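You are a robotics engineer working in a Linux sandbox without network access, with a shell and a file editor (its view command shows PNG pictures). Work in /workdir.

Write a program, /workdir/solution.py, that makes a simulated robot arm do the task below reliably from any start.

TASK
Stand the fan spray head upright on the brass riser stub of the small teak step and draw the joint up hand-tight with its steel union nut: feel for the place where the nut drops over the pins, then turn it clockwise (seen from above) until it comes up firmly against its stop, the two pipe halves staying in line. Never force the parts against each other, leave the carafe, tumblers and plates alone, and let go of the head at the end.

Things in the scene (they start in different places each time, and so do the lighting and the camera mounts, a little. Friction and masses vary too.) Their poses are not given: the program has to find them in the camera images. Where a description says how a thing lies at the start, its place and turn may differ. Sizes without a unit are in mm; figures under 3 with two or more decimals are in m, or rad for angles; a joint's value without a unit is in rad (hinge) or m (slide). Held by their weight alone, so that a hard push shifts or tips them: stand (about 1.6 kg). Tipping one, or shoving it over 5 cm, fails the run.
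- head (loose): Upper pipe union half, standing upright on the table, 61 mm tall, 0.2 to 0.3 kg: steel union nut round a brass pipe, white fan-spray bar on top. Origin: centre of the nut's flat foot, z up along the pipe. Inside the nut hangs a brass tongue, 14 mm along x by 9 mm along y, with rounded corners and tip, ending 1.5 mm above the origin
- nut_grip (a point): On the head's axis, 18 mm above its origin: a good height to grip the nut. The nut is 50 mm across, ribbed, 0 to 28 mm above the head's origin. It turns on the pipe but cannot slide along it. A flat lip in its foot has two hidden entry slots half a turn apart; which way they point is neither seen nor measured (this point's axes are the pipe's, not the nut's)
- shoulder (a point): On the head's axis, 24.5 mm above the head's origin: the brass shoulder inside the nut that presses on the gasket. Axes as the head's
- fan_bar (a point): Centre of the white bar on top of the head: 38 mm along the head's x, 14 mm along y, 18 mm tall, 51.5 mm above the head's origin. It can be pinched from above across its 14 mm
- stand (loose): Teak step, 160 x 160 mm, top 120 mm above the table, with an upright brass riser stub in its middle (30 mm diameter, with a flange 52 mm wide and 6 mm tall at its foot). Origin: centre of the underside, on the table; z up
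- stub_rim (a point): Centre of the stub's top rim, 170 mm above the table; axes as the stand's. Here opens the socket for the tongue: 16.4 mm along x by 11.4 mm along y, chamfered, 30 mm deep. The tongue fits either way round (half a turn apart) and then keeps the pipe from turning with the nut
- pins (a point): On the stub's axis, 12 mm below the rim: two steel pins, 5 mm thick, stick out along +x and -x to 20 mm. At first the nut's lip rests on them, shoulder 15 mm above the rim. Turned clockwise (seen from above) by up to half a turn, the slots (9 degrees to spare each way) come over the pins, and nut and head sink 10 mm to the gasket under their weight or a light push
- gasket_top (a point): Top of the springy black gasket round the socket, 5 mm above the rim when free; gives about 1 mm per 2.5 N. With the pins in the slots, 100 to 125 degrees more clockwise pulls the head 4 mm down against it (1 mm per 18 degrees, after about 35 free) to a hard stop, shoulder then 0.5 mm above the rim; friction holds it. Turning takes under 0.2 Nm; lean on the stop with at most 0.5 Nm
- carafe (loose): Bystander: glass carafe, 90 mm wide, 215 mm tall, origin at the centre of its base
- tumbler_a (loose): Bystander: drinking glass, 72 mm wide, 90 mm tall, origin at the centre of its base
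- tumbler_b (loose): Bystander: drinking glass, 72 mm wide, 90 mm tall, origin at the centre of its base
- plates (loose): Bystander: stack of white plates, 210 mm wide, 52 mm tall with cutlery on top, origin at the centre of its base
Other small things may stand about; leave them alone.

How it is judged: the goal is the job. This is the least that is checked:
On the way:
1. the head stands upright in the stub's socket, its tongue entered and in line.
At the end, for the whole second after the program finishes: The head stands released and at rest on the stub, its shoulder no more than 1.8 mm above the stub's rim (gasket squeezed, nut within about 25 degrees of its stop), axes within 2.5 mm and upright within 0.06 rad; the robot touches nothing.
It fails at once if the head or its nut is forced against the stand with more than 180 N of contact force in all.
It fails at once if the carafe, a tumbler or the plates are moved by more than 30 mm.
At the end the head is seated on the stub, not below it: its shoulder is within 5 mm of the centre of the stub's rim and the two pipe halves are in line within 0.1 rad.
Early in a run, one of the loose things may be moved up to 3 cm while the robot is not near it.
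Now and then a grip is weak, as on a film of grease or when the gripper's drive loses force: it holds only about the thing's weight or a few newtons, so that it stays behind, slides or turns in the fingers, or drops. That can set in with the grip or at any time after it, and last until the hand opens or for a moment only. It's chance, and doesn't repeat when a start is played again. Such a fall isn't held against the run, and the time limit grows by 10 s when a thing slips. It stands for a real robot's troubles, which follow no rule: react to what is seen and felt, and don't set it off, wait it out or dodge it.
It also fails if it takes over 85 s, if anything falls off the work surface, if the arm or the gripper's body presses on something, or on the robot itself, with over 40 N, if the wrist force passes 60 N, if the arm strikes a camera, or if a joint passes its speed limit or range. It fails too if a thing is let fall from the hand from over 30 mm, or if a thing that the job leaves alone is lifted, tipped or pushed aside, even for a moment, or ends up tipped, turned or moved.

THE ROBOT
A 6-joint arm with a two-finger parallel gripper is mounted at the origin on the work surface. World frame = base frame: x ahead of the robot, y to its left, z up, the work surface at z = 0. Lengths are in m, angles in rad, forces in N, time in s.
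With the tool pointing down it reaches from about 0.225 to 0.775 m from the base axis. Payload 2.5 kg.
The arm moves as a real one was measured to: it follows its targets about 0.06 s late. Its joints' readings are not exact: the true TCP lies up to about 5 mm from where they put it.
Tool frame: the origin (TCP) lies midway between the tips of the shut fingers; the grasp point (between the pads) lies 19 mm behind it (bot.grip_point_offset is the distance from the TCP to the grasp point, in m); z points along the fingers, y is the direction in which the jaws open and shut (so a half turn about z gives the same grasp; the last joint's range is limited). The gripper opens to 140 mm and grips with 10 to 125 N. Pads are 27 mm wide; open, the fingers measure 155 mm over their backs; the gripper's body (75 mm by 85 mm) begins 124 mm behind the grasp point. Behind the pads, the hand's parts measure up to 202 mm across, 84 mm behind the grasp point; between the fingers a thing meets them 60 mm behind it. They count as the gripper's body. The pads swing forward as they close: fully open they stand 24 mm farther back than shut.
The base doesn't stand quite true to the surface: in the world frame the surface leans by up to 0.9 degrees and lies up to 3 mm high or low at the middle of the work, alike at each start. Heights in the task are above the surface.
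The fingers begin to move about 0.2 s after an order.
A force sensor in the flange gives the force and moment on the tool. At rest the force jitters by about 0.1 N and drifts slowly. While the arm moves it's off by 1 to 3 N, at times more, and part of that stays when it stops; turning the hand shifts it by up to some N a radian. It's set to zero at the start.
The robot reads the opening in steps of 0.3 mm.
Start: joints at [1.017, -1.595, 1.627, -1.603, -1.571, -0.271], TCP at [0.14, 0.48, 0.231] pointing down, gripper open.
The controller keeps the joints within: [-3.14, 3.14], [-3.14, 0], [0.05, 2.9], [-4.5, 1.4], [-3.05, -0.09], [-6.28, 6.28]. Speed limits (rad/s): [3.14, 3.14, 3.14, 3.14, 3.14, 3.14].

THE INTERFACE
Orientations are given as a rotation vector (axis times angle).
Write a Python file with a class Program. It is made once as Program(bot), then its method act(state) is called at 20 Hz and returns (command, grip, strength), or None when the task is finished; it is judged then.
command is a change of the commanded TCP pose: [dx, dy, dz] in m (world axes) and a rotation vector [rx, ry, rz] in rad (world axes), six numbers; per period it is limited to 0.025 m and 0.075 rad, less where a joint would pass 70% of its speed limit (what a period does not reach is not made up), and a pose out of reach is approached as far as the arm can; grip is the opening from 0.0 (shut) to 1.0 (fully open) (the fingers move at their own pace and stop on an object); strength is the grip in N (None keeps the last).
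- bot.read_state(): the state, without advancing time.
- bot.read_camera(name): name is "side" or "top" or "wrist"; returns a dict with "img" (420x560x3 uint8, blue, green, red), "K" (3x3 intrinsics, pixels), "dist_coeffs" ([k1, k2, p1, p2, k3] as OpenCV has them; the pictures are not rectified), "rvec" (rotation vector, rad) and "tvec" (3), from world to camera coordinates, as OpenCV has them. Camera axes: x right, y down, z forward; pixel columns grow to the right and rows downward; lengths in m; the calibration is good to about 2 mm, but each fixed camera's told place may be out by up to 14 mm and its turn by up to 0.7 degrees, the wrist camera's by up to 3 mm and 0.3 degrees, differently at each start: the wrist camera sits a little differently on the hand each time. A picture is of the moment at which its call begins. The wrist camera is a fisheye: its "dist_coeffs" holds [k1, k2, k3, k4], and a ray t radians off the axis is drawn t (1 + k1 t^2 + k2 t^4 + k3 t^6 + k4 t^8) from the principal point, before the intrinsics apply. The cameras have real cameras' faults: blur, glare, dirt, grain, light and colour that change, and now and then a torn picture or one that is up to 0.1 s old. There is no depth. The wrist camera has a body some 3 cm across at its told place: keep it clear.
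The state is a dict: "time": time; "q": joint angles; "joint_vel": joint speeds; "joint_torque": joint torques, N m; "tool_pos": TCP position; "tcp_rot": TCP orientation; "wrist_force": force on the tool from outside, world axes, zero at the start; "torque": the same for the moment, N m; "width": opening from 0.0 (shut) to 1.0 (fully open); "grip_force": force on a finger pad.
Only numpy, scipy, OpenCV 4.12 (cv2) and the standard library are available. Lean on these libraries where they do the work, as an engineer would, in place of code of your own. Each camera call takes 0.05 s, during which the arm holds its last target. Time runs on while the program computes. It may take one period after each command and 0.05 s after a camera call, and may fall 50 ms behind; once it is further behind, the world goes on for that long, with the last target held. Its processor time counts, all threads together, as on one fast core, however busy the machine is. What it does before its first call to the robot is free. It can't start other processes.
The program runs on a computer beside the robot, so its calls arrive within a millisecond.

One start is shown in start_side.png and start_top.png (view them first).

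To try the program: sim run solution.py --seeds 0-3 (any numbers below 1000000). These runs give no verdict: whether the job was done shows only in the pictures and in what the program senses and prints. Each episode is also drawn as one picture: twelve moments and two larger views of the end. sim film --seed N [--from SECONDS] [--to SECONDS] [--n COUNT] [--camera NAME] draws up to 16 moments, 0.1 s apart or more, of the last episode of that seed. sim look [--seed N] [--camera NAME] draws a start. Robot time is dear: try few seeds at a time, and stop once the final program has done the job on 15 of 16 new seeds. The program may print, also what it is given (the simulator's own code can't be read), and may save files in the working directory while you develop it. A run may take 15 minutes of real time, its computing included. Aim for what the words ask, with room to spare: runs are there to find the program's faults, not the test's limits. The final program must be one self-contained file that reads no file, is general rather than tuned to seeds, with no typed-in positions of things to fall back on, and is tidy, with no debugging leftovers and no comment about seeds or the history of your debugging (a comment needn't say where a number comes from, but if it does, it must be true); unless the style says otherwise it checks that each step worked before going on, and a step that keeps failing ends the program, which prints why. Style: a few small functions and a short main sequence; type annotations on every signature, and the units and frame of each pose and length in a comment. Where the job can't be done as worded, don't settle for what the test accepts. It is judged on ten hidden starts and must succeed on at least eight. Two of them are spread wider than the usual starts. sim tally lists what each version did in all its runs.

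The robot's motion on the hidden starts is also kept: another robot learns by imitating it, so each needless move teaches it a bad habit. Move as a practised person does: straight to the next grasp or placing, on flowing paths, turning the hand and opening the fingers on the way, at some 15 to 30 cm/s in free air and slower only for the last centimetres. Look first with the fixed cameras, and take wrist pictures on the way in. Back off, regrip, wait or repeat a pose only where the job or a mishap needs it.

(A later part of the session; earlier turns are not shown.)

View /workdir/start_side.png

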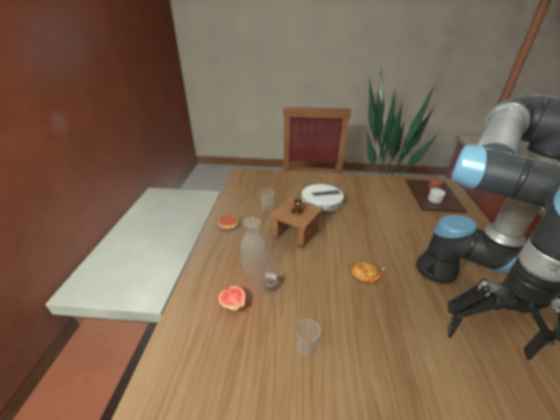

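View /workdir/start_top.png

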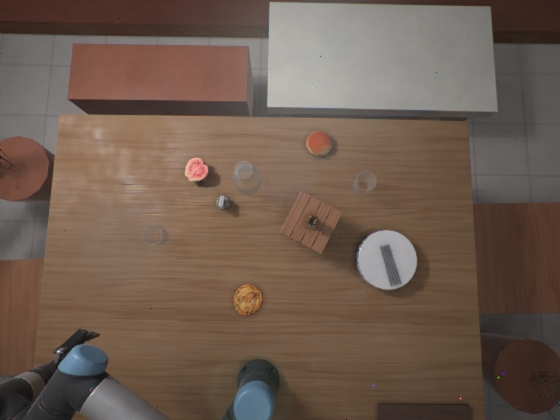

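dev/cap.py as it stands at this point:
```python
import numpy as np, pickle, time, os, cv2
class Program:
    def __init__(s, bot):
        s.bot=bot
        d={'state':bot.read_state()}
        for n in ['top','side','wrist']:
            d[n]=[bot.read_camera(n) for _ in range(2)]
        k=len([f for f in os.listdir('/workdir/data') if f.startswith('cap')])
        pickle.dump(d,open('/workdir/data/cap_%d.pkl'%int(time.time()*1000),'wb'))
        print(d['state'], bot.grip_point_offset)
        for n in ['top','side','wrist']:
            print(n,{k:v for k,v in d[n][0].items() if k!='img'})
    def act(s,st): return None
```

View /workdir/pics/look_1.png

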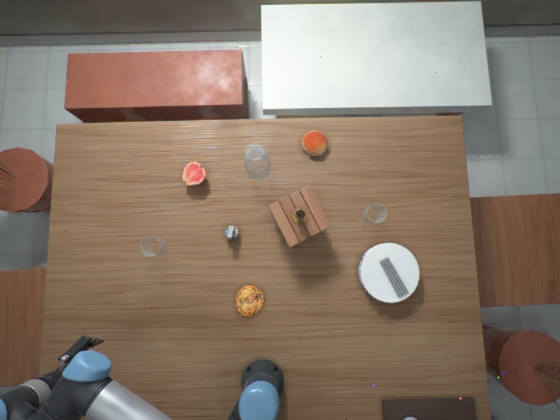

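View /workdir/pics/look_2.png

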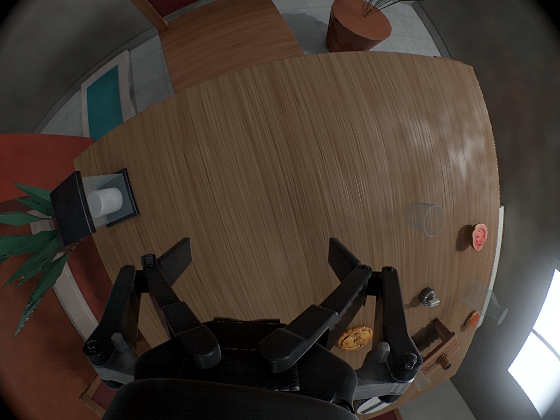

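```bash
cd /workdir; sed -i '/print/d' dev/cap.py; sed -i '$d' dev/cap.py; sed -i '$d' dev/cap.py; echo "    def act(s,st): return None" >> dev/cap.py; cat dev/cap.py; rm data/*; for i in $(seq 0 15); do sim run dev/cap.py --seeds $i | head -1; mv data/cap_*.pkl data/start_$i.pkl; done
cat > dev/mont.py <<'E'
import pickle,cv2,numpy as np
for cam in ['top','side']:
    ims=[pickle.load(open(f'data/start_{i}.pkl','rb'))[cam][0]['img'] for i in range(16)]
    ims=[im[100:380,90:470] if cam=='top' else im[130:410,130:510] for im in ims]
    cv2.imwrite(f'pics/m_{cam}.png',np.vstack([np.hstack(ims[i*4:i*4+4]) for i in range(4)]))
E
python3 dev/mont.py
```

View /workdir/pics/m_top.png

View /workdir/pics/m_side.png

```text
import numpy as np, pickle, time, os, cv2
class Program:
    def __init__(s, bot):
        s.bot=bot
        d={'state':bot.read_state()}
        for n in ['top','side','wrist']:
            d[n]=[bot.read_camera(n) for _ in range(2)]
        k=len([f for f in os.listdir('/workdir/data') if f.startswith('cap')])
        pickle.dump(d,open('/workdir/data/cap_%d.pkl'%int(time.time()*1000),'wb'))
    def act(s,st): return None
seed 0: ran (1.6 s)
seed 1: ran (1.6 s)
seed 2: ran (1.6 s)
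seed 3: ran (1.6 s)
seed 4: ran (1.6 s)
seed 5: ran (1.6 s)
seed 6: ran (1.6 s)
seed 7: ran (1.6 s)
seed 8: ran (1.6 s)
seed 9: ran (1.6 s)
seed 10: ran (1.6 s)
seed 11: ran (1.6 s)
seed 12: ran (1.6 s)
seed 13: ran (1.6 s)
seed 14: ran (1.6 s)
seed 15: ran (1.6 s)
```

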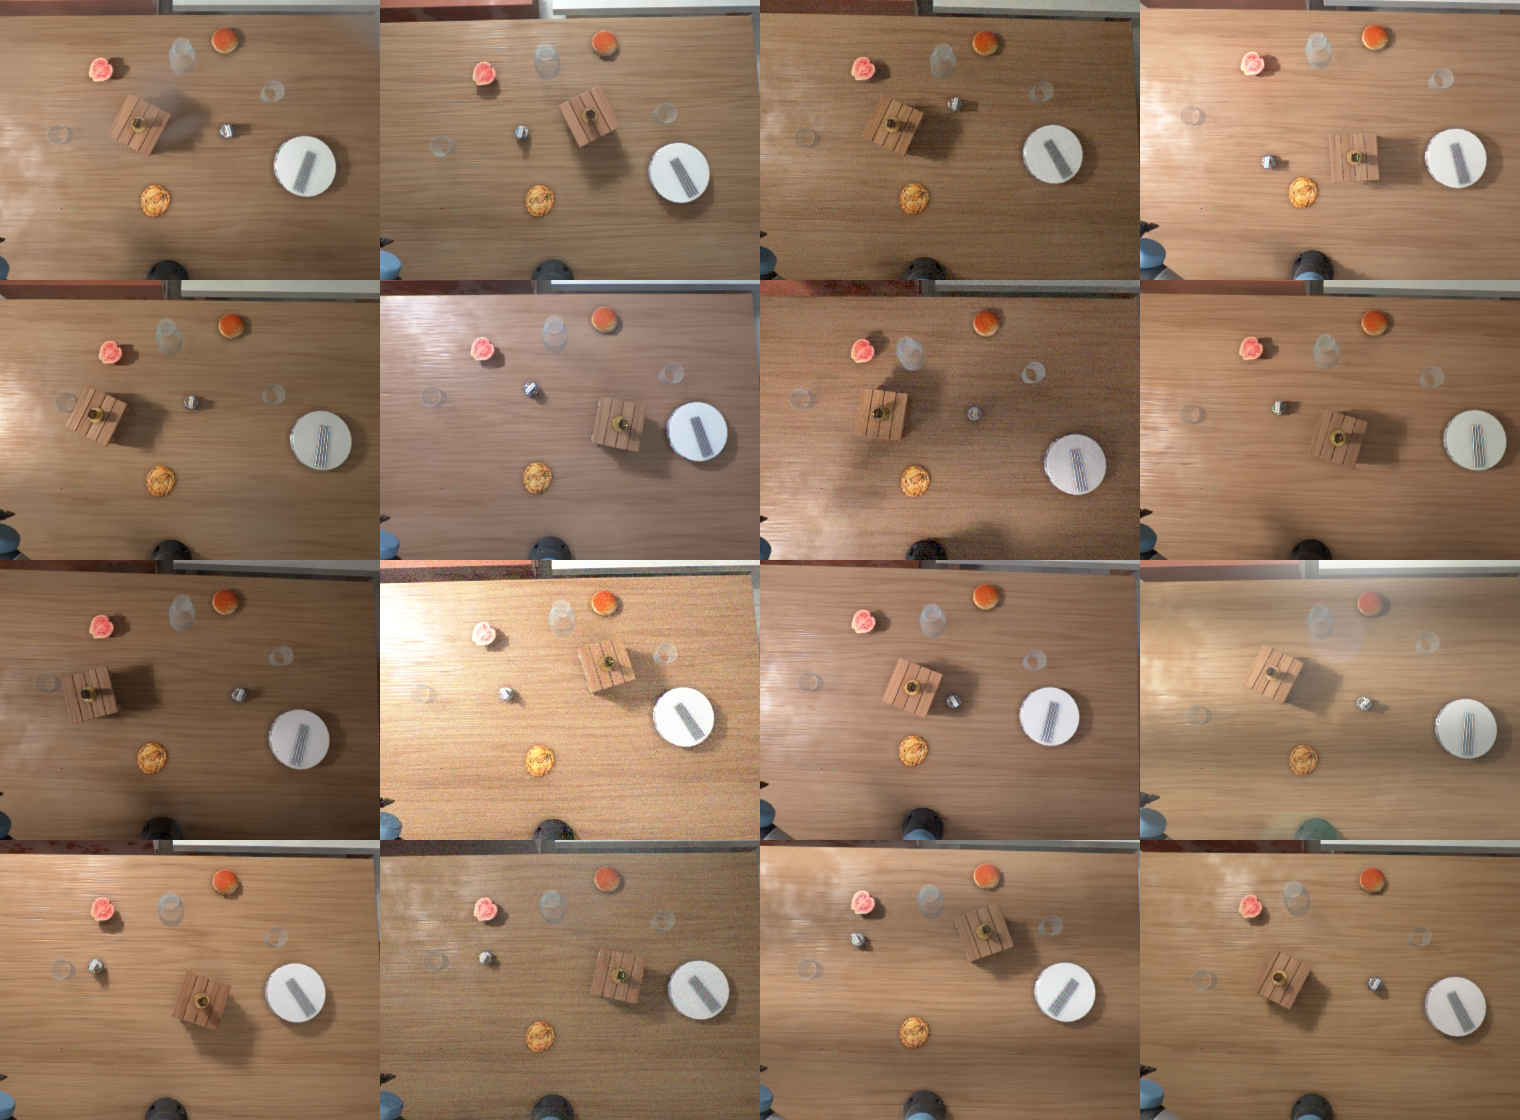

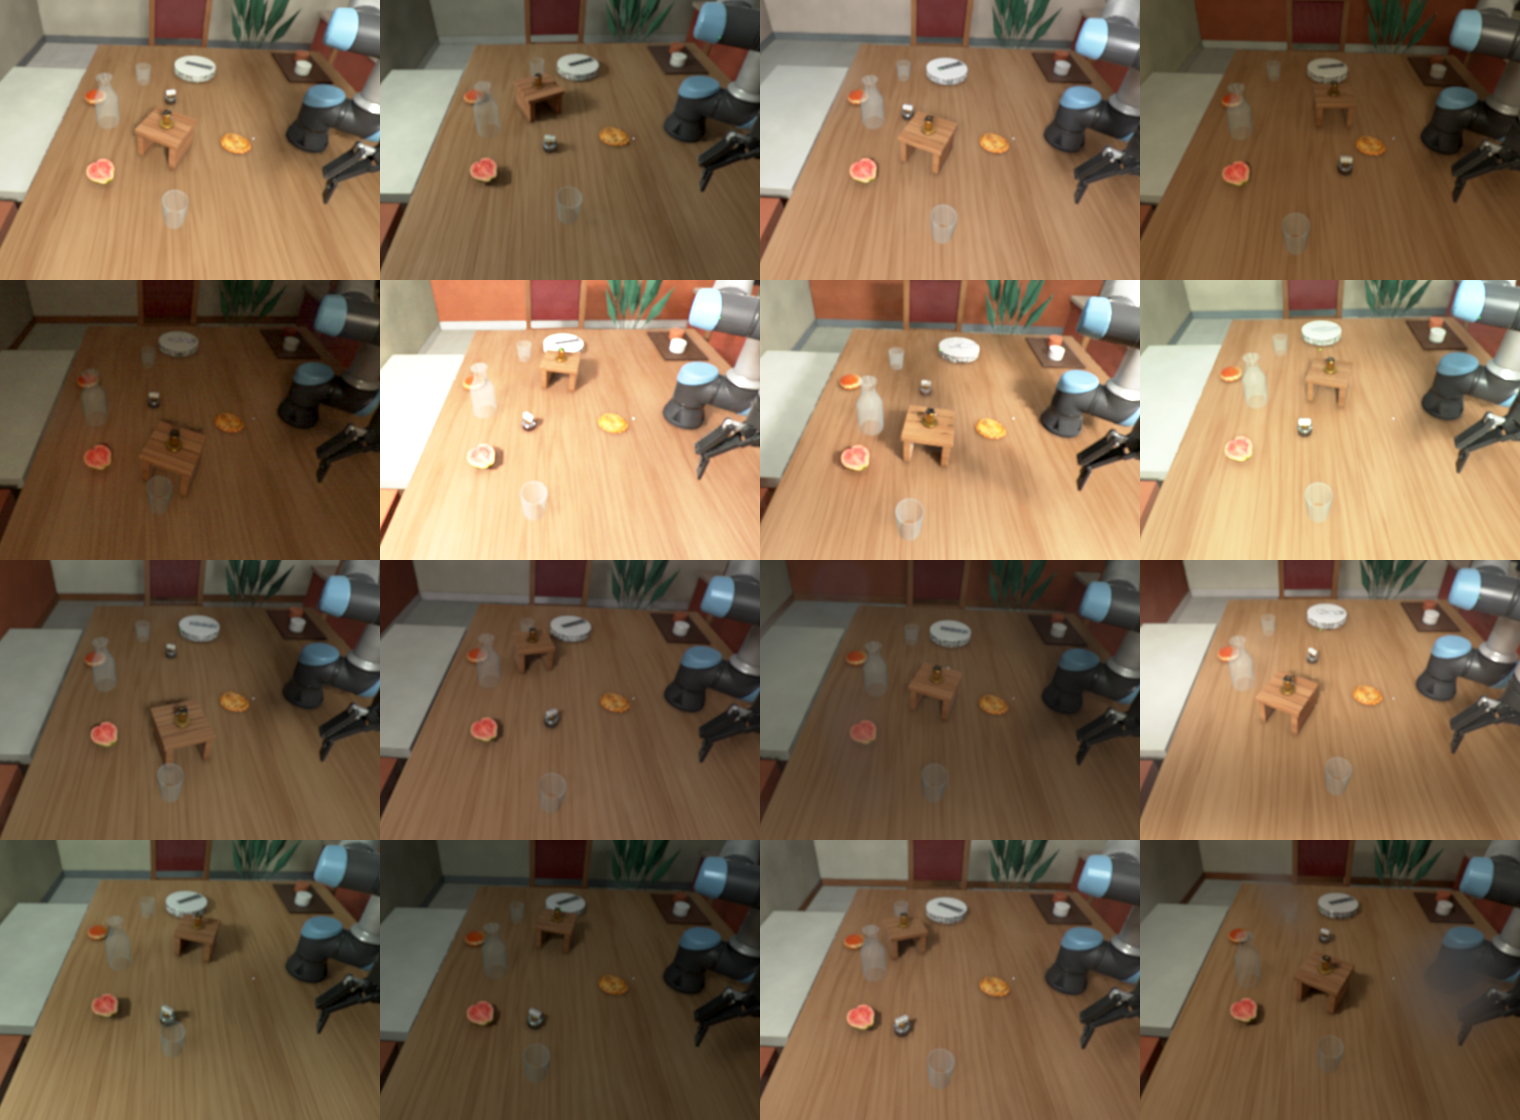

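```bash
cd /workdir; cat > dev/u.py <<'E'
import pickle,cv2,numpy as np
from scipy.spatial.transform import Rotation as R
def proj(c,P,fish=False):
    P=np.asarray(P,float); sh=P.shape[:-1]
    P=P.reshape(-1,3)@R.from_rotvec(c['rvec']).as_matrix().T+c['tvec']
    K=c['K'];d=c['dist_coeffs']
    if len(d)==4:
        r=np.hypot(P[:,0],P[:,1]);t=np.arctan2(r,P[:,2]);t2=t*t
        s=t*(1+t2*(d[0]+t2*(d[1]+t2*(d[2]+t2*d[3]))))/np.maximum(r,1e-9)
        x,y=P[:,0]*s,P[:,1]*s
    else:
        a,b=P[:,0]/P[:,2],P[:,1]/P[:,2];r2=a*a+b*b;s=1+r2*(d[0]+r2*(d[1]+r2*d[4]))
        x=a*s+2*d[2]*a*b+d[3]*(r2+2*a*a);y=b*s+d[2]*(r2+2*b*b)+2*d[3]*a*b
    return np.stack([K[0,0]*x+K[0,2],K[1,1]*y+K[1,2]],-1).reshape(*sh,2)
def ortho(c,ctr,z,half,res):
    g=np.arange(-half,half+res/2,res)
    X,Y=np.meshgrid(ctr[0]-g,ctr[1]-g,indexing='ij')
    m=proj(c,np.stack([X,Y,np.full_like(X,z)],-1)).astype(np.float32)
    return cv2.remap(c['img'],m[...,0],m[...,1],cv2.INTER_CUBIC)
def cpos(c): return -R.from_rotvec(c['rvec']).as_matrix().T@c['tvec']
def back(c,px,z):
    p=np.array([[px]],float)
    u=(cv2.fisheye.undistortPoints(p,c['K'],c['dist_coeffs']) if len(c['dist_coeffs'])==4 else cv2.undistortPoints(p,c['K'],c['dist_coeffs']))[0,0]
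    d=R.from_rotvec(c['rvec']).as_matrix().T@np.r_[u,1];o=cpos(c)
    return o+d*(z-o[2])/d[2]
def load(i): return pickle.load(open(f'/workdir/data/start_{i}.pkl','rb'))
E
cat > dev/a.py <<'E'
from u import *
np.set_printoptions(precision=4,suppress=True)
H=[(227,131),(522-380,132),(955-760,104),(1269-1140,161),(191,402-280),(531-380,389-280),(975-760,413-280),(1279-1140,408-280),(239,695-560),(506-380,694-560),(953-760,702-560),(1364-1140,704-560),(96,966-840),(486-380,958-840),(857-760,940-840),(1375-1140,984-840)]
S=[(139,124),(590-380,115),(891-760,124),(1356-1140,157),(94,414-280),(622-380,424-280),(880-760,413-280),(1338-1140,438-280),(88,694-560),(609-380,663-560),(912-760,687-560),(1272-1140,672-560),(202,1001-840),(621-380,975-840),(985-760,932-840),(1283-1140,979-840)]
rows=[];gt={}
for i in range(16):
    d=load(i);c=d['top'][0];st=d['state'];w=d['wrist'][0]
    h=back(c,np.add(H[i],(90,100)),.04);s=back(c,np.add(S[i],(90,100)),.14)
    gt[i]=(h,s)
    Rt=R.from_rotvec(st['tcp_rot'])
    print(i,h[:2],s[:2],np.linalg.norm(h[:2]-s[:2]).round(3),cpos(c),cpos(d['side'][0]),Rt.inv().apply(cpos(w)-st['tool_pos']),(Rt.inv()*R.from_rotvec(w['rvec']).inv()).as_euler('xyz',degrees=True))
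    rows.append(np.hstack([ortho(c,h,.05,.06,.00065),ortho(c,s,.12,.12,.0013)]))
print((Rt.inv()*R.from_rotvec(w['rvec']).inv()).as_matrix(), Rt.as_matrix())
pickle.dump(gt,open('/workdir/data/gt.pkl','wb'))
cv2.imwrite('/workdir/pics/a.png',np.vstack([np.hstack(rows[i*4:i*4+4]) for i in range(4)]))
E
python3 dev/a.py
```

View /workdir/pics/a.png

```text
0 [ 0.5319 -0.2116] [0.5527 0.0859] 0.298 [ 0.4589 -0.0841  1.2611] [0.5607 0.8593 0.7814] [ 0.0724  0.0098 -0.224 ] [-12.5746   0.0346  89.9843]
1 [0.5174 0.116 ] [ 0.5622 -0.1258] 0.246 [ 0.4307 -0.071   1.2767] [0.5601 0.873  0.798 ] [ 0.0724  0.0098 -0.2239] [-12.5752   0.0344  89.9829]
2 [ 0.6354 -0.0995] [0.5499 0.1181] 0.234 [ 0.449  -0.0585  1.2926] [0.5594 0.8807 0.8218] [ 0.0724  0.0098 -0.2239] [-12.5752   0.0344  89.9836]
3 [0.3935 0.1558] [ 0.4195 -0.1512] 0.308 [ 0.4621 -0.074   1.2894] [0.5401 0.8908 0.7863] [ 0.0724  0.0098 -0.224 ] [-12.5754   0.0351  89.9829]
4 [ 0.5595 -0.059 ] [0.5074 0.2623] 0.326 [ 0.4348 -0.0844  1.2741] [0.5751 0.8418 0.8122] [ 0.0724  0.0098 -0.2239] [-12.5752   0.0344  89.9829]
5 [0.599  0.0599] [ 0.4652 -0.2454] 0.333 [ 0.4466 -0.0622  1.2654] [0.5381 0.8695 0.8065] [ 0.0724  0.0098 -0.2239] [-12.5759   0.0343  89.9836]
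6 [ 0.5235 -0.1747] [0.5149 0.1455] 0.32 [ 0.4699 -0.0863  1.2731] [0.5576 0.8686 0.8014] [ 0.0724  0.0098 -0.224 ] [-12.5751   0.0338  89.9822]
7 [0.5336 0.1243] [ 0.4336 -0.089 ] 0.236 [ 0.4277 -0.0839  1.2613] [0.5411 0.8598 0.8061] [ 0.0724  0.0098 -0.2239] [-12.5759   0.0343  89.9836]
8 [ 0.5131 -0.2756] [0.5015 0.2407] 0.516 [ 0.466  -0.069   1.2797] [0.572  0.8567 0.8265] [ 0.0724  0.0098 -0.2239] [-12.5761   0.0349  89.9829]
9 [0.539  0.1637] [ 0.6257 -0.2028] 0.377 [ 0.4511 -0.0696  1.2846] [0.5723 0.8782 0.8017] [ 0.0724  0.0098 -0.224 ] [-12.5739   0.0348  89.9836]
10 [ 0.4619 -0.0937] [0.5094 0.0447] 0.146 [ 0.4732 -0.086   1.2866] [0.575  0.886  0.8246] [ 0.0724  0.0098 -0.224 ] [-12.5748   0.0353  89.9836]
11 [ 0.4668 -0.1807] [0.5739 0.1357] 0.334 [ 0.4383 -0.0817  1.2897] [0.5703 0.8559 0.8326] [ 0.0724  0.0098 -0.2239] [-12.5768   0.0347  89.9836]
12 [0.542  0.2656] [ 0.4207 -0.1102] 0.395 [ 0.45   -0.0638  1.269 ] [0.541  0.881  0.8213] [ 0.0724  0.0098 -0.224 ] [-12.5754   0.0351  89.9836]
13 [0.5862 0.2493] [ 0.5143 -0.229 ] 0.484 [ 0.4707 -0.0738  1.2888] [0.5486 0.8643 0.8202] [ 0.0724  0.0098 -0.2239] [-12.5752   0.0344  89.9836]
14 [0.6061 0.2685] [ 0.6332 -0.185 ] 0.454 [ 0.4657 -0.0667  1.2776] [0.5509 0.8563 0.8005] [ 0.0724  0.0098 -0.2239] [-12.5763   0.0356  89.9822]
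15 [ 0.4705 -0.216 ] [0.4799 0.1017] 0.318 [ 0.4475 -0.0705  1.2873] [0.555  0.875  0.8136] [ 0.0724  0.0098 -0.224 ] [-12.5752   0.0344  89.9822]
[[ 0.0003 -0.976  -0.2177]
 [ 1.      0.0002  0.0007]
 [-0.0006 -0.2177  0.976 ]] [[ 0.2791  0.9603  0.    ]
 [ 0.9603 -0.2791  0.    ]
 [ 0.      0.     -1.    ]]
```

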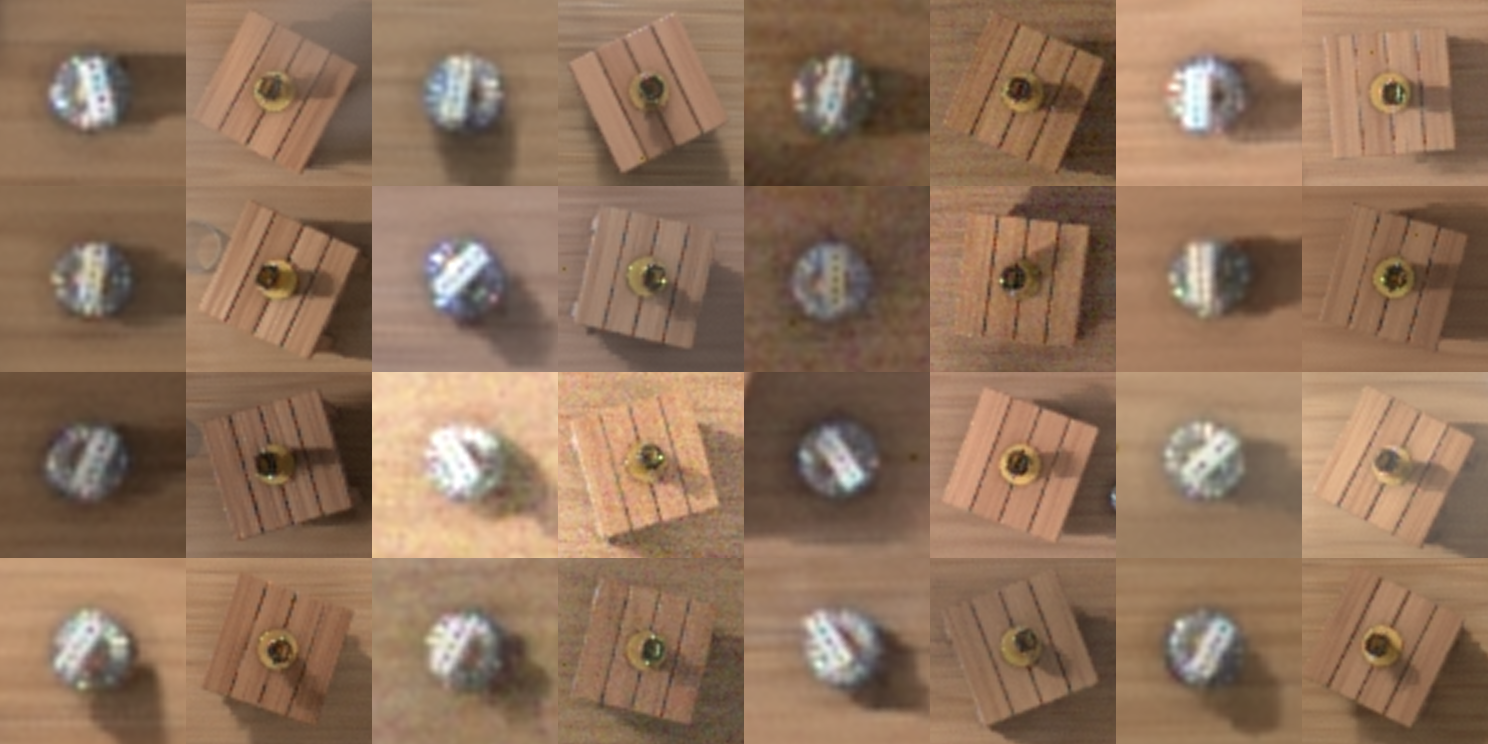

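```bash
cd /workdir; cat > dev/base.py <<'E'
import numpy as np, pickle, time, os, cv2
from scipy.spatial.transform import Rotation as R
def down(yaw): return R.from_euler('z',yaw)*R.from_euler('x',np.pi)
class Program:
    def __init__(s, bot):
        s.bot=bot; s.st=bot.read_state(); s.p=s.st['tool_pos'].copy(); r=R.from_rotvec(s.st['tcp_rot']).as_matrix()
        s.yaw=np.arctan2(r[1,0],r[0,0]); s.grip=1.0; s.f=20; s.log=[]; s.pics=[]; s.g=s.main(); s.tag=''
    def snap(s,tag,cam='wrist'):
        st=s.bot.read_state(); c=s.bot.read_camera(cam); c['tag']=tag; c['state']=st; s.pics.append(c)
    def step(s,d,dy=0):
        s.p=s.p+d; s.yaw+=dy
        yield np.r_[d,0,0,dy],s.grip,s.f
    def move(s,p,yaw=None,v=.25,w=1.0):
        d=np.array(p)-s.p; dy=0 if yaw is None else yaw-s.yaw
        n=int(max(np.linalg.norm(d)/v,abs(dy)/w,.2)*1.5/.05)+1
        u=np.linspace(0,1,n+1); u=np.diff(3*u*u-2*u**3)
        for k in u: yield from s.step(d*k,dy*k)
    def wait(s,t):
        for _ in range(int(t/.05)): yield from s.step(np.zeros(3))
    def act(s,st):
        s.st=st; s.log.append(dict(st,cmd=s.p.copy(),yaw=s.yaw,tag=s.tag))
        r=next(s.g,None)
        if r is None: pickle.dump((s.log,s.pics),open('/workdir/data/probe.pkl','wb'))
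        return r
E
cat dev/base.py > dev/p1.py; cat >> dev/p1.py <<'E'
    def main(s):
        h=np.array([0.5174,0.116]); t=np.array([0.5622,-0.1258])
        s.grip=.6
        for z in (.25,.15,.09):
            yield from s.move([*h,z],np.pi/2); yield from s.wait(.4); s.snap('head')
        yield from s.move([*h,.3])
        for z in (.3,.23,.2):
            yield from s.move([*t,z],np.pi/2); yield from s.wait(.4); s.snap('stand')
        s.grip=.36; s.tag='turn'
        for k in range(1,4):
            yield from s.move([*t,.2],np.pi/2-k*np.pi/2,w=1.2); yield from s.wait(.5); s.snap('stand')
E
sim run dev/p1.py --seeds 1; cp data/probe.pkl data/p1.pkl; python3 -c "
import matplotlib; print(matplotlib.__version__)"
cat > dev/b.py <<'E'
from u import *
log,pics=pickle.load(open('/workdir/data/p1.pkl','rb'))
cv2.imwrite('/workdir/pics/a.png',np.vstack([np.hstack([p['img'] for p in pics[i*3:i*3+3]]) for i in range(3)]))
np.set_printoptions(precision=3,suppress=True,linewidth=200)
for l in log[::5]: print(round(l['time'],2),l['tool_pos'],(l['tool_pos']-l['cmd'])*1000,round(l['yaw'],2),l['wrist_force'],l['torque'],round(l['width'],3))
E
python3 dev/b.py
```

View /workdir/pics/a.png

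```text
seed 1: ran (19.5 s)
  peaks (forces smoothed over 0.04 s; joint_speed as a share of its limit): {'wrist_N': 1.91, 'joint_speed': 0.37}
seed 1 drawn, picture: /workdir/pics/film_18_1.png
1 run
0.0 [0.14  0.48  0.231] [0. 0. 0.] 1.29 [0. 0. 0.] [0.009 0.006 0.003] 1.0
0.25 [0.144 0.476 0.231] [-2.505  2.4   -0.133] 1.29 [-0.074  1.16  -1.413] [0.055 0.045 0.007] 0.93
0.5 [0.159 0.461 0.232] [-4.948  4.764 -0.264] 1.31 [-0.351  1.732  0.88 ] [0.041 0.028 0.005] 0.601
0.75 [0.185 0.436 0.233] [-6.892  6.66  -0.346] 1.33 [ 0.193  1.886 -2.492] [0.022 0.033 0.009] 0.601
1.0 [0.219 0.404 0.235] [-8.349  8.101 -0.403] 1.35 [-0.13   0.099  1.572] [ 0.024  0.019 -0.001] 0.601
1.25 [0.258 0.366 0.237] [-9.317  9.084 -0.418] 1.38 [0.497 0.798 0.46 ] [ 0.004  0.012 -0.005] 0.601
1.5 [0.301 0.325 0.239] [-9.834  9.572 -0.471] 1.42 [ 0.374  0.843 -0.64 ] [-0.008  0.008  0.004] 0.601
1.75 [0.345 0.282 0.241] [-9.838  9.597 -0.495] 1.45 [-0.209  1.333 -0.969] [-0.02   0.013 -0.007] 0.601
2.0 [0.388 0.24  0.244] [-9.385  9.14  -0.454] 1.48 [ 0.936  1.401 -0.356] [-0.005 -0.009 -0.009] 0.601
2.25 [0.429 0.201 0.246] [-8.442  8.202 -0.412] 1.51 [ 2.961  2.517 -0.823] [-0.014 -0.013 -0.009] 0.601
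2.5 [0.464 0.167 0.247] [-7.015  6.789 -0.359] 1.54 [ 1.383  2.054 -0.285] [-0.03  -0.018  0.002] 0.601
2.75 [0.492 0.14  0.249] [-5.101  4.917 -0.282] 1.56 [1.602 0.816 0.914] [-0.053 -0.025 -0.012] 0.601
3.0 [0.51  0.123 0.25 ] [-2.698  2.576 -0.201] 1.57 [ 0.274  0.788 -0.259] [-0.054 -0.021 -0.015] 0.601
3.25 [0.517 0.116 0.25 ] [-0.047  0.015 -0.071] 1.57 [ 1.939  1.675 -0.521] [-0.034 -0.028 -0.012] 0.601
3.5 [0.517 0.116 0.25 ] [ 0.005 -0.007  0.005] 1.57 [ 1.103  1.907 -0.124] [-0.008  0.003 -0.012] 0.601
3.8 [0.518 0.116 0.244] [ 0.325 -0.002  7.656] 1.57 [1.944 1.893 1.45 ] [-0.01  -0.001 -0.007] 0.601
4.05 [0.518 0.116 0.196] [ 0.126  0.005 12.793] 1.57 [1.392 2.515 0.466] [-0.005  0.001 -0.018] 0.601
4.3 [0.517 0.116 0.152] [-0.37  -0.     2.369] 1.57 [ 1.376  1.752 -1.566] [-0.    -0.005 -0.005] 0.601
4.55 [0.517 0.116 0.15 ] [-0.003  0.004 -0.02 ] 1.57 [ 0.457  1.298 -0.677] [-0.031  0.006 -0.003] 0.601
4.85 [0.518 0.116 0.147] [ 0.335 -0.     6.711] 1.57 [1.924 0.906 3.213] [ 0.    -0.013 -0.03 ] 0.601
5.1 [0.517 0.116 0.101] [-0.162  0.009  8.302] 1.57 [ 1.786  2.473 -1.294] [ 0.007 -0.007 -0.027] 0.601
5.35 [0.517 0.116 0.09 ] [-0.044 -0.001 -0.105] 1.57 [1.226 1.747 0.296] [ 0.006  0.001 -0.021] 0.601
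5.65 [0.517 0.116 0.09 ] [-0.084  0.006 -0.82 ] 1.57 [ 1.047  1.812 -0.445] [ 0.002  0.018 -0.004] 0.601
5.9 [0.517 0.116 0.109] [-0.188  0.004 -8.994] 1.57 [-0.029  2.389 -1.237] [-0.009  0.012  0.008] 0.601
6.15 [0.517 0.116 0.158] [ -0.021   0.    -13.088] 1.57 [ 1.492  2.056 -0.483] [-0.004  0.013 -0.008] 0.601
6.4 [0.517 0.116 0.218] [  0.097   0.006 -13.133] 1.57 [0.979 3.193 0.799] [-0.005  0.029  0.004] 0.601
6.65 [0.518 0.116 0.27 ] [ 0.141  0.001 -9.196] 1.57 [1.047 0.975 0.545] [ 0.     0.003 -0.014] 0.601
6.9 [0.518 0.116 0.299] [ 0.185 -0.013 -1.264] 1.57 [1.348 1.248 0.017] [-0.024  0.011 -0.017] 0.601
7.15 [0.519 0.105 0.3  ] [-1.24   6.722  0.037] 1.57 [ 0.753  3.882 -0.012] [ 0.091  0.016 -0.014] 0.601
7.4 [0.527 0.065 0.3  ] [-2.119 11.674  0.04 ] 1.57 [ 0.949  1.358 -0.062] [ 0.04   0.013 -0.008] 0.601
7.65 [0.537 0.009 0.3  ] [-2.451 13.586 -0.012] 1.57 [0.224 0.029 0.258] [-0.007  0.021 -0.009] 0.601
7.9 [ 0.548 -0.051  0.3  ] [-2.262 12.465  0.008] 1.57 [0.45  1.439 0.441] [-0.043  0.003 -0.017] 0.601
8.15 [ 0.557 -0.1    0.3  ] [-1.535  8.308 -0.055] 1.57 [1.801 0.505 0.343] [-0.094 -0.009 -0.002] 0.601
8.4 [ 0.562 -0.125  0.3  ] [-0.246  1.124 -0.106] 1.57 [1.592 1.043 0.211] [-0.137 -0.012 -0.009] 0.601
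8.65 [ 0.562 -0.126  0.3  ] [ 0.001 -0.019 -0.008] 1.57 [ 0.669  1.912 -0.248] [-0.003  0.016 -0.004] 0.601
8.95 [ 0.562 -0.126  0.298] [ 0.222 -0.124  6.353] 1.57 [0.43  1.751 1.424] [-0.021  0.017  0.006] 0.601
9.2 [ 0.562 -0.126  0.25 ] [ 0.004  0.009 10.926] 1.57 [2.171 1.86  0.551] [ 0.001  0.006 -0.01 ] 0.601
9.45 [ 0.562 -0.126  0.23 ] [-0.082  0.039 -0.207] 1.57 [1.026 0.947 0.354] [-0.012  0.005 -0.007] 0.601
9.7 [ 0.562 -0.126  0.23 ] [0.002 0.003 0.003] 1.57 [1.189 1.118 0.314] [-0.008  0.003 -0.019] 0.601
10.0 [ 0.562 -0.126  0.213] [ 0.093 -0.039  6.885] 1.57 [ 2.193  2.043 -0.253] [-0.007 -0.004 -0.009] 0.601
10.25 [ 0.562 -0.126  0.2  ] [-0.064  0.035 -0.153] 1.57 [1.859 0.993 0.281] [-0.014  0.008 -0.016] 0.601
10.5 [ 0.562 -0.126  0.2  ] [ 0.005 -0.006  0.002] 1.57 [1.641 1.056 0.42 ] [-0.003  0.011 -0.029] 0.601
10.8 [ 0.562 -0.126  0.2  ] [ 0.    -0.004  0.002] 1.5 [0.989 1.495 0.123] [ 0.001  0.002 -0.023] 0.528
11.05 [ 0.562 -0.126  0.2  ] [-0.001  0.004 -0.006] 1.33 [-0.014  0.901  1.004] [ 0.     0.009 -0.015] 0.36
11.3 [ 0.562 -0.126  0.2  ] [ 0.002  0.003 -0.004] 1.07 [-0.541  0.785  0.091] [-0.024  0.009 -0.001] 0.36
11.55 [ 0.562 -0.126  0.2  ] [-0.004  0.001  0.001] 0.79 [-1.674 -0.491  1.193] [-0.013  0.012  0.012] 0.36
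11.8 [ 0.562 -0.126  0.2  ] [ 0.002  0.003 -0.004] 0.5 [-3.014 -0.252  0.112] [-0.017  0.036 -0.002] 0.36
12.05 [ 0.562 -0.126  0.2  ] [ 0.004 -0.003  0.008] 0.25 [-3.323 -0.63   0.483] [-0.021  0.025 -0.006] 0.36
12.3 [ 0.562 -0.126  0.2  ] [0.006 0.001 0.002] 0.07 [-4.3    0.208  1.495] [-0.018  0.009 -0.004] 0.36
12.55 [ 0.562 -0.126  0.2  ] [ 0.001 -0.001 -0.004] -0.0 [-4.984  0.645  1.21 ] [-0.019  0.016 -0.013] 0.36
12.8 [ 0.562 -0.126  0.2  ] [-0.003  0.001 -0.006] -0.0 [-5.378  1.266  1.223] [-0.007  0.026 -0.01 ] 0.36
13.05 [ 0.562 -0.126  0.2  ] [-0.002 -0.005  0.002] -0.0 [-5.782  1.071  1.244] [-0.012  0.015 -0.007] 0.36
13.35 [ 0.562 -0.126  0.2  ] [-0.005  0.006 -0.   ] -0.07 [-4.605  0.576  0.561] [-0.009  0.028 -0.018] 0.36
13.6 [ 0.562 -0.126  0.2  ] [ 0.001 -0.001  0.   ] -0.25 [-5.978  0.325 -0.002] [-0.003  0.05  -0.019] 0.36
13.85 [ 0.562 -0.126  0.2  ] [0.006 0.004 0.008] -0.5 [-6.189  2.948 -1.213] [-0.007  0.051 -0.035] 0.36
14.1 [ 0.562 -0.126  0.2  ] [ 0.001 -0.001  0.   ] -0.79 [-7.273  3.3    0.352] [ 0.003  0.046 -0.075] 0.36
14.35 [ 0.562 -0.126  0.2  ] [-0.002  0.007 -0.006] -1.07 [-7.151  4.259  0.808] [-0.001  0.05  -0.089] 0.36
14.6 [ 0.562 -0.126  0.2  ] [0.007 0.003 0.006] -1.33 [-5.847  6.552 -0.586] [ 0.027  0.055 -0.098] 0.36
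14.85 [ 0.562 -0.126  0.2  ] [ 0.001 -0.001  0.   ] -1.5 [-6.54   7.262  1.054] [ 0.021  0.06  -0.132] 0.36
15.1 [ 0.562 -0.126  0.2  ] [-0.002  0.007 -0.006] -1.57 [-6.483  5.333  0.699] [ 0.008  0.052 -0.128] 0.36
15.35 [ 0.562 -0.126  0.2  ] [ 0.001 -0.001  0.   ] -1.57 [-6.262  6.182  0.566] [ 0.023  0.049 -0.13 ] 0.36
15.6 [ 0.562 -0.126  0.2  ] [-0.003  0.001 -0.001] -1.57 [-6.357  5.907  0.315] [ 0.018  0.044 -0.132] 0.36
15.9 [ 0.562 -0.126  0.2  ] [-0.    -0.005 -0.006] -1.64 [-6.593  7.157 -1.096] [ 0.033  0.052 -0.144] 0.36
16.15 [ 0.562 -0.126  0.2  ] [-0.005 -0.003 -0.001] -1.82 [-5.815  7.4   -0.269] [ 0.041  0.046 -0.134] 0.36
16.4 [ 0.562 -0.126  0.2  ] [ 0.001 -0.001 -0.006] -2.07 [-4.981  8.299  0.39 ] [ 0.029  0.043 -0.13 ] 0.36
16.65 [ 0.562 -0.126  0.2  ] [ 0.001 -0.001  0.   ] -2.36 [-3.684  8.401  0.462] [ 0.027  0.028 -0.157] 0.36
16.9 [ 0.562 -0.126  0.2  ] [0.002 0.005 0.   ] -2.64 [-1.37   8.368 -0.225] [ 0.026  0.014 -0.145] 0.36
17.15 [ 0.562 -0.126  0.2  ] [-0.004  0.013 -0.007] -2.9 [-0.229  9.834  0.16 ] [ 0.027  0.038 -0.143] 0.36
17.4 [ 0.562 -0.126  0.2  ] [-0.002 -0.003 -0.001] -3.07 [-0.214  7.206 -0.113] [ 0.025  0.02  -0.126] 0.36
17.65 [ 0.562 -0.126  0.2  ] [-0.004 -0.006 -0.008] -3.14 [-0.207  7.592 -0.076] [ 0.029  0.016 -0.129] 0.36
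17.9 [ 0.562 -0.126  0.2  ] [-0.003  0.001 -0.001] -3.14 [ 0.138  8.524 -0.32 ] [ 0.024  0.009 -0.118] 0.36
18.15 [ 0.562 -0.126  0.2  ] [ 0.001 -0.001  0.   ] -3.14 [ 0.083  8.438 -0.252] [ 0.033  0.021 -0.137] 0.36
Traceback (most recent call last):
  File "<string>", line 2, in <module>
    import matplotlib; print(matplotlib.__version__)
    ^^^^^^^^^^^^^^^^^
ModuleNotFoundError: No module named 'matplotlib'
```

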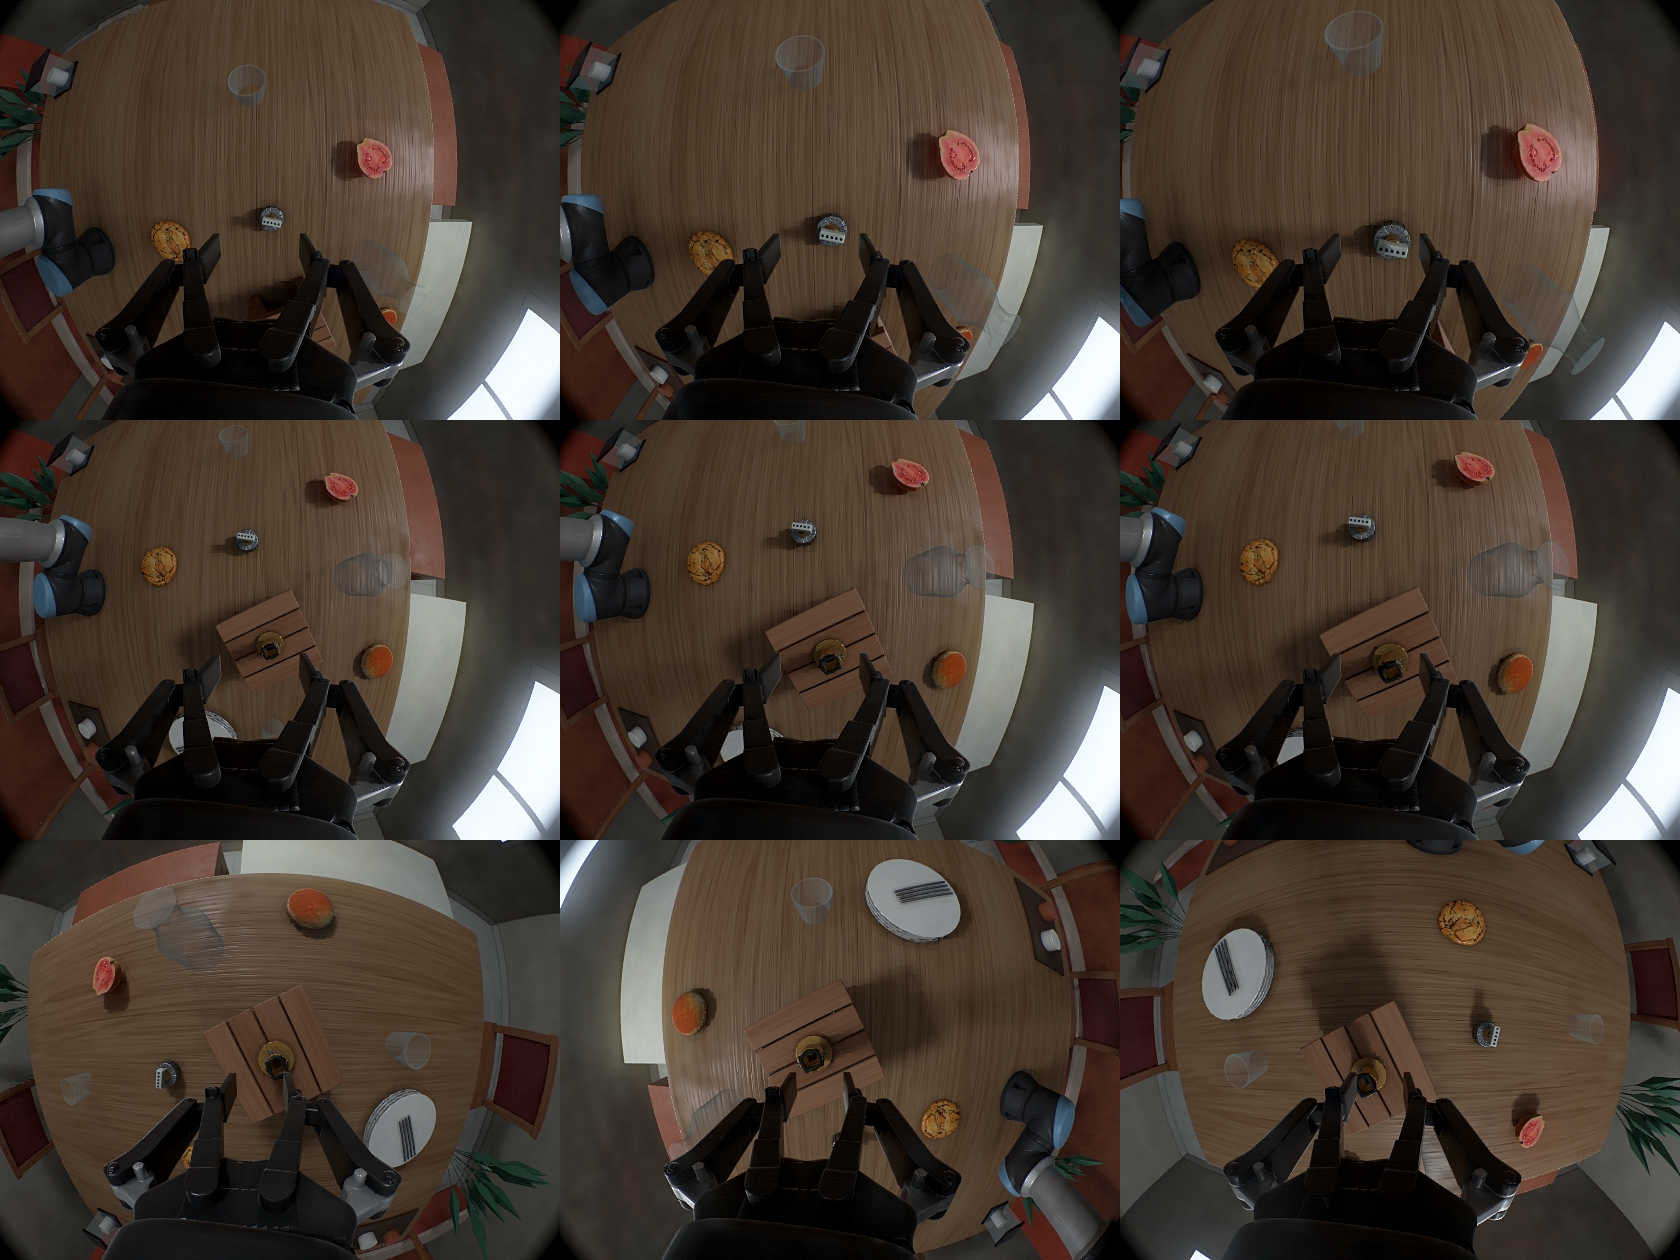

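```bash
cd /workdir; cat > dev/c.py <<'E'
from u import *
log,pics=pickle.load(open('/workdir/data/p1.pkl','rb'))
h=np.array([0.5174,0.116]); t=np.array([0.5622,-0.1258])
g=lambda im:(255*(im/255.)**.6).astype(np.uint8)
r1=[ortho(p,h,.06,.05,.0002) for p in pics[:3]]
r2=[ortho(p,t,.17,.05,.0002) for p in [pics[5],pics[6],pics[7]]]
r3=[ortho(p,t,.12,.125,.0005) for p in [pics[3],pics[5],pics[7]]]
cv2.imwrite('/workdir/pics/a.png',g(np.vstack([np.hstack(r) for r in (r1,r2,r3)])))
E
python3 dev/c.py
```

View /workdir/pics/a.png

View /workdir/pics/film_18_1.png

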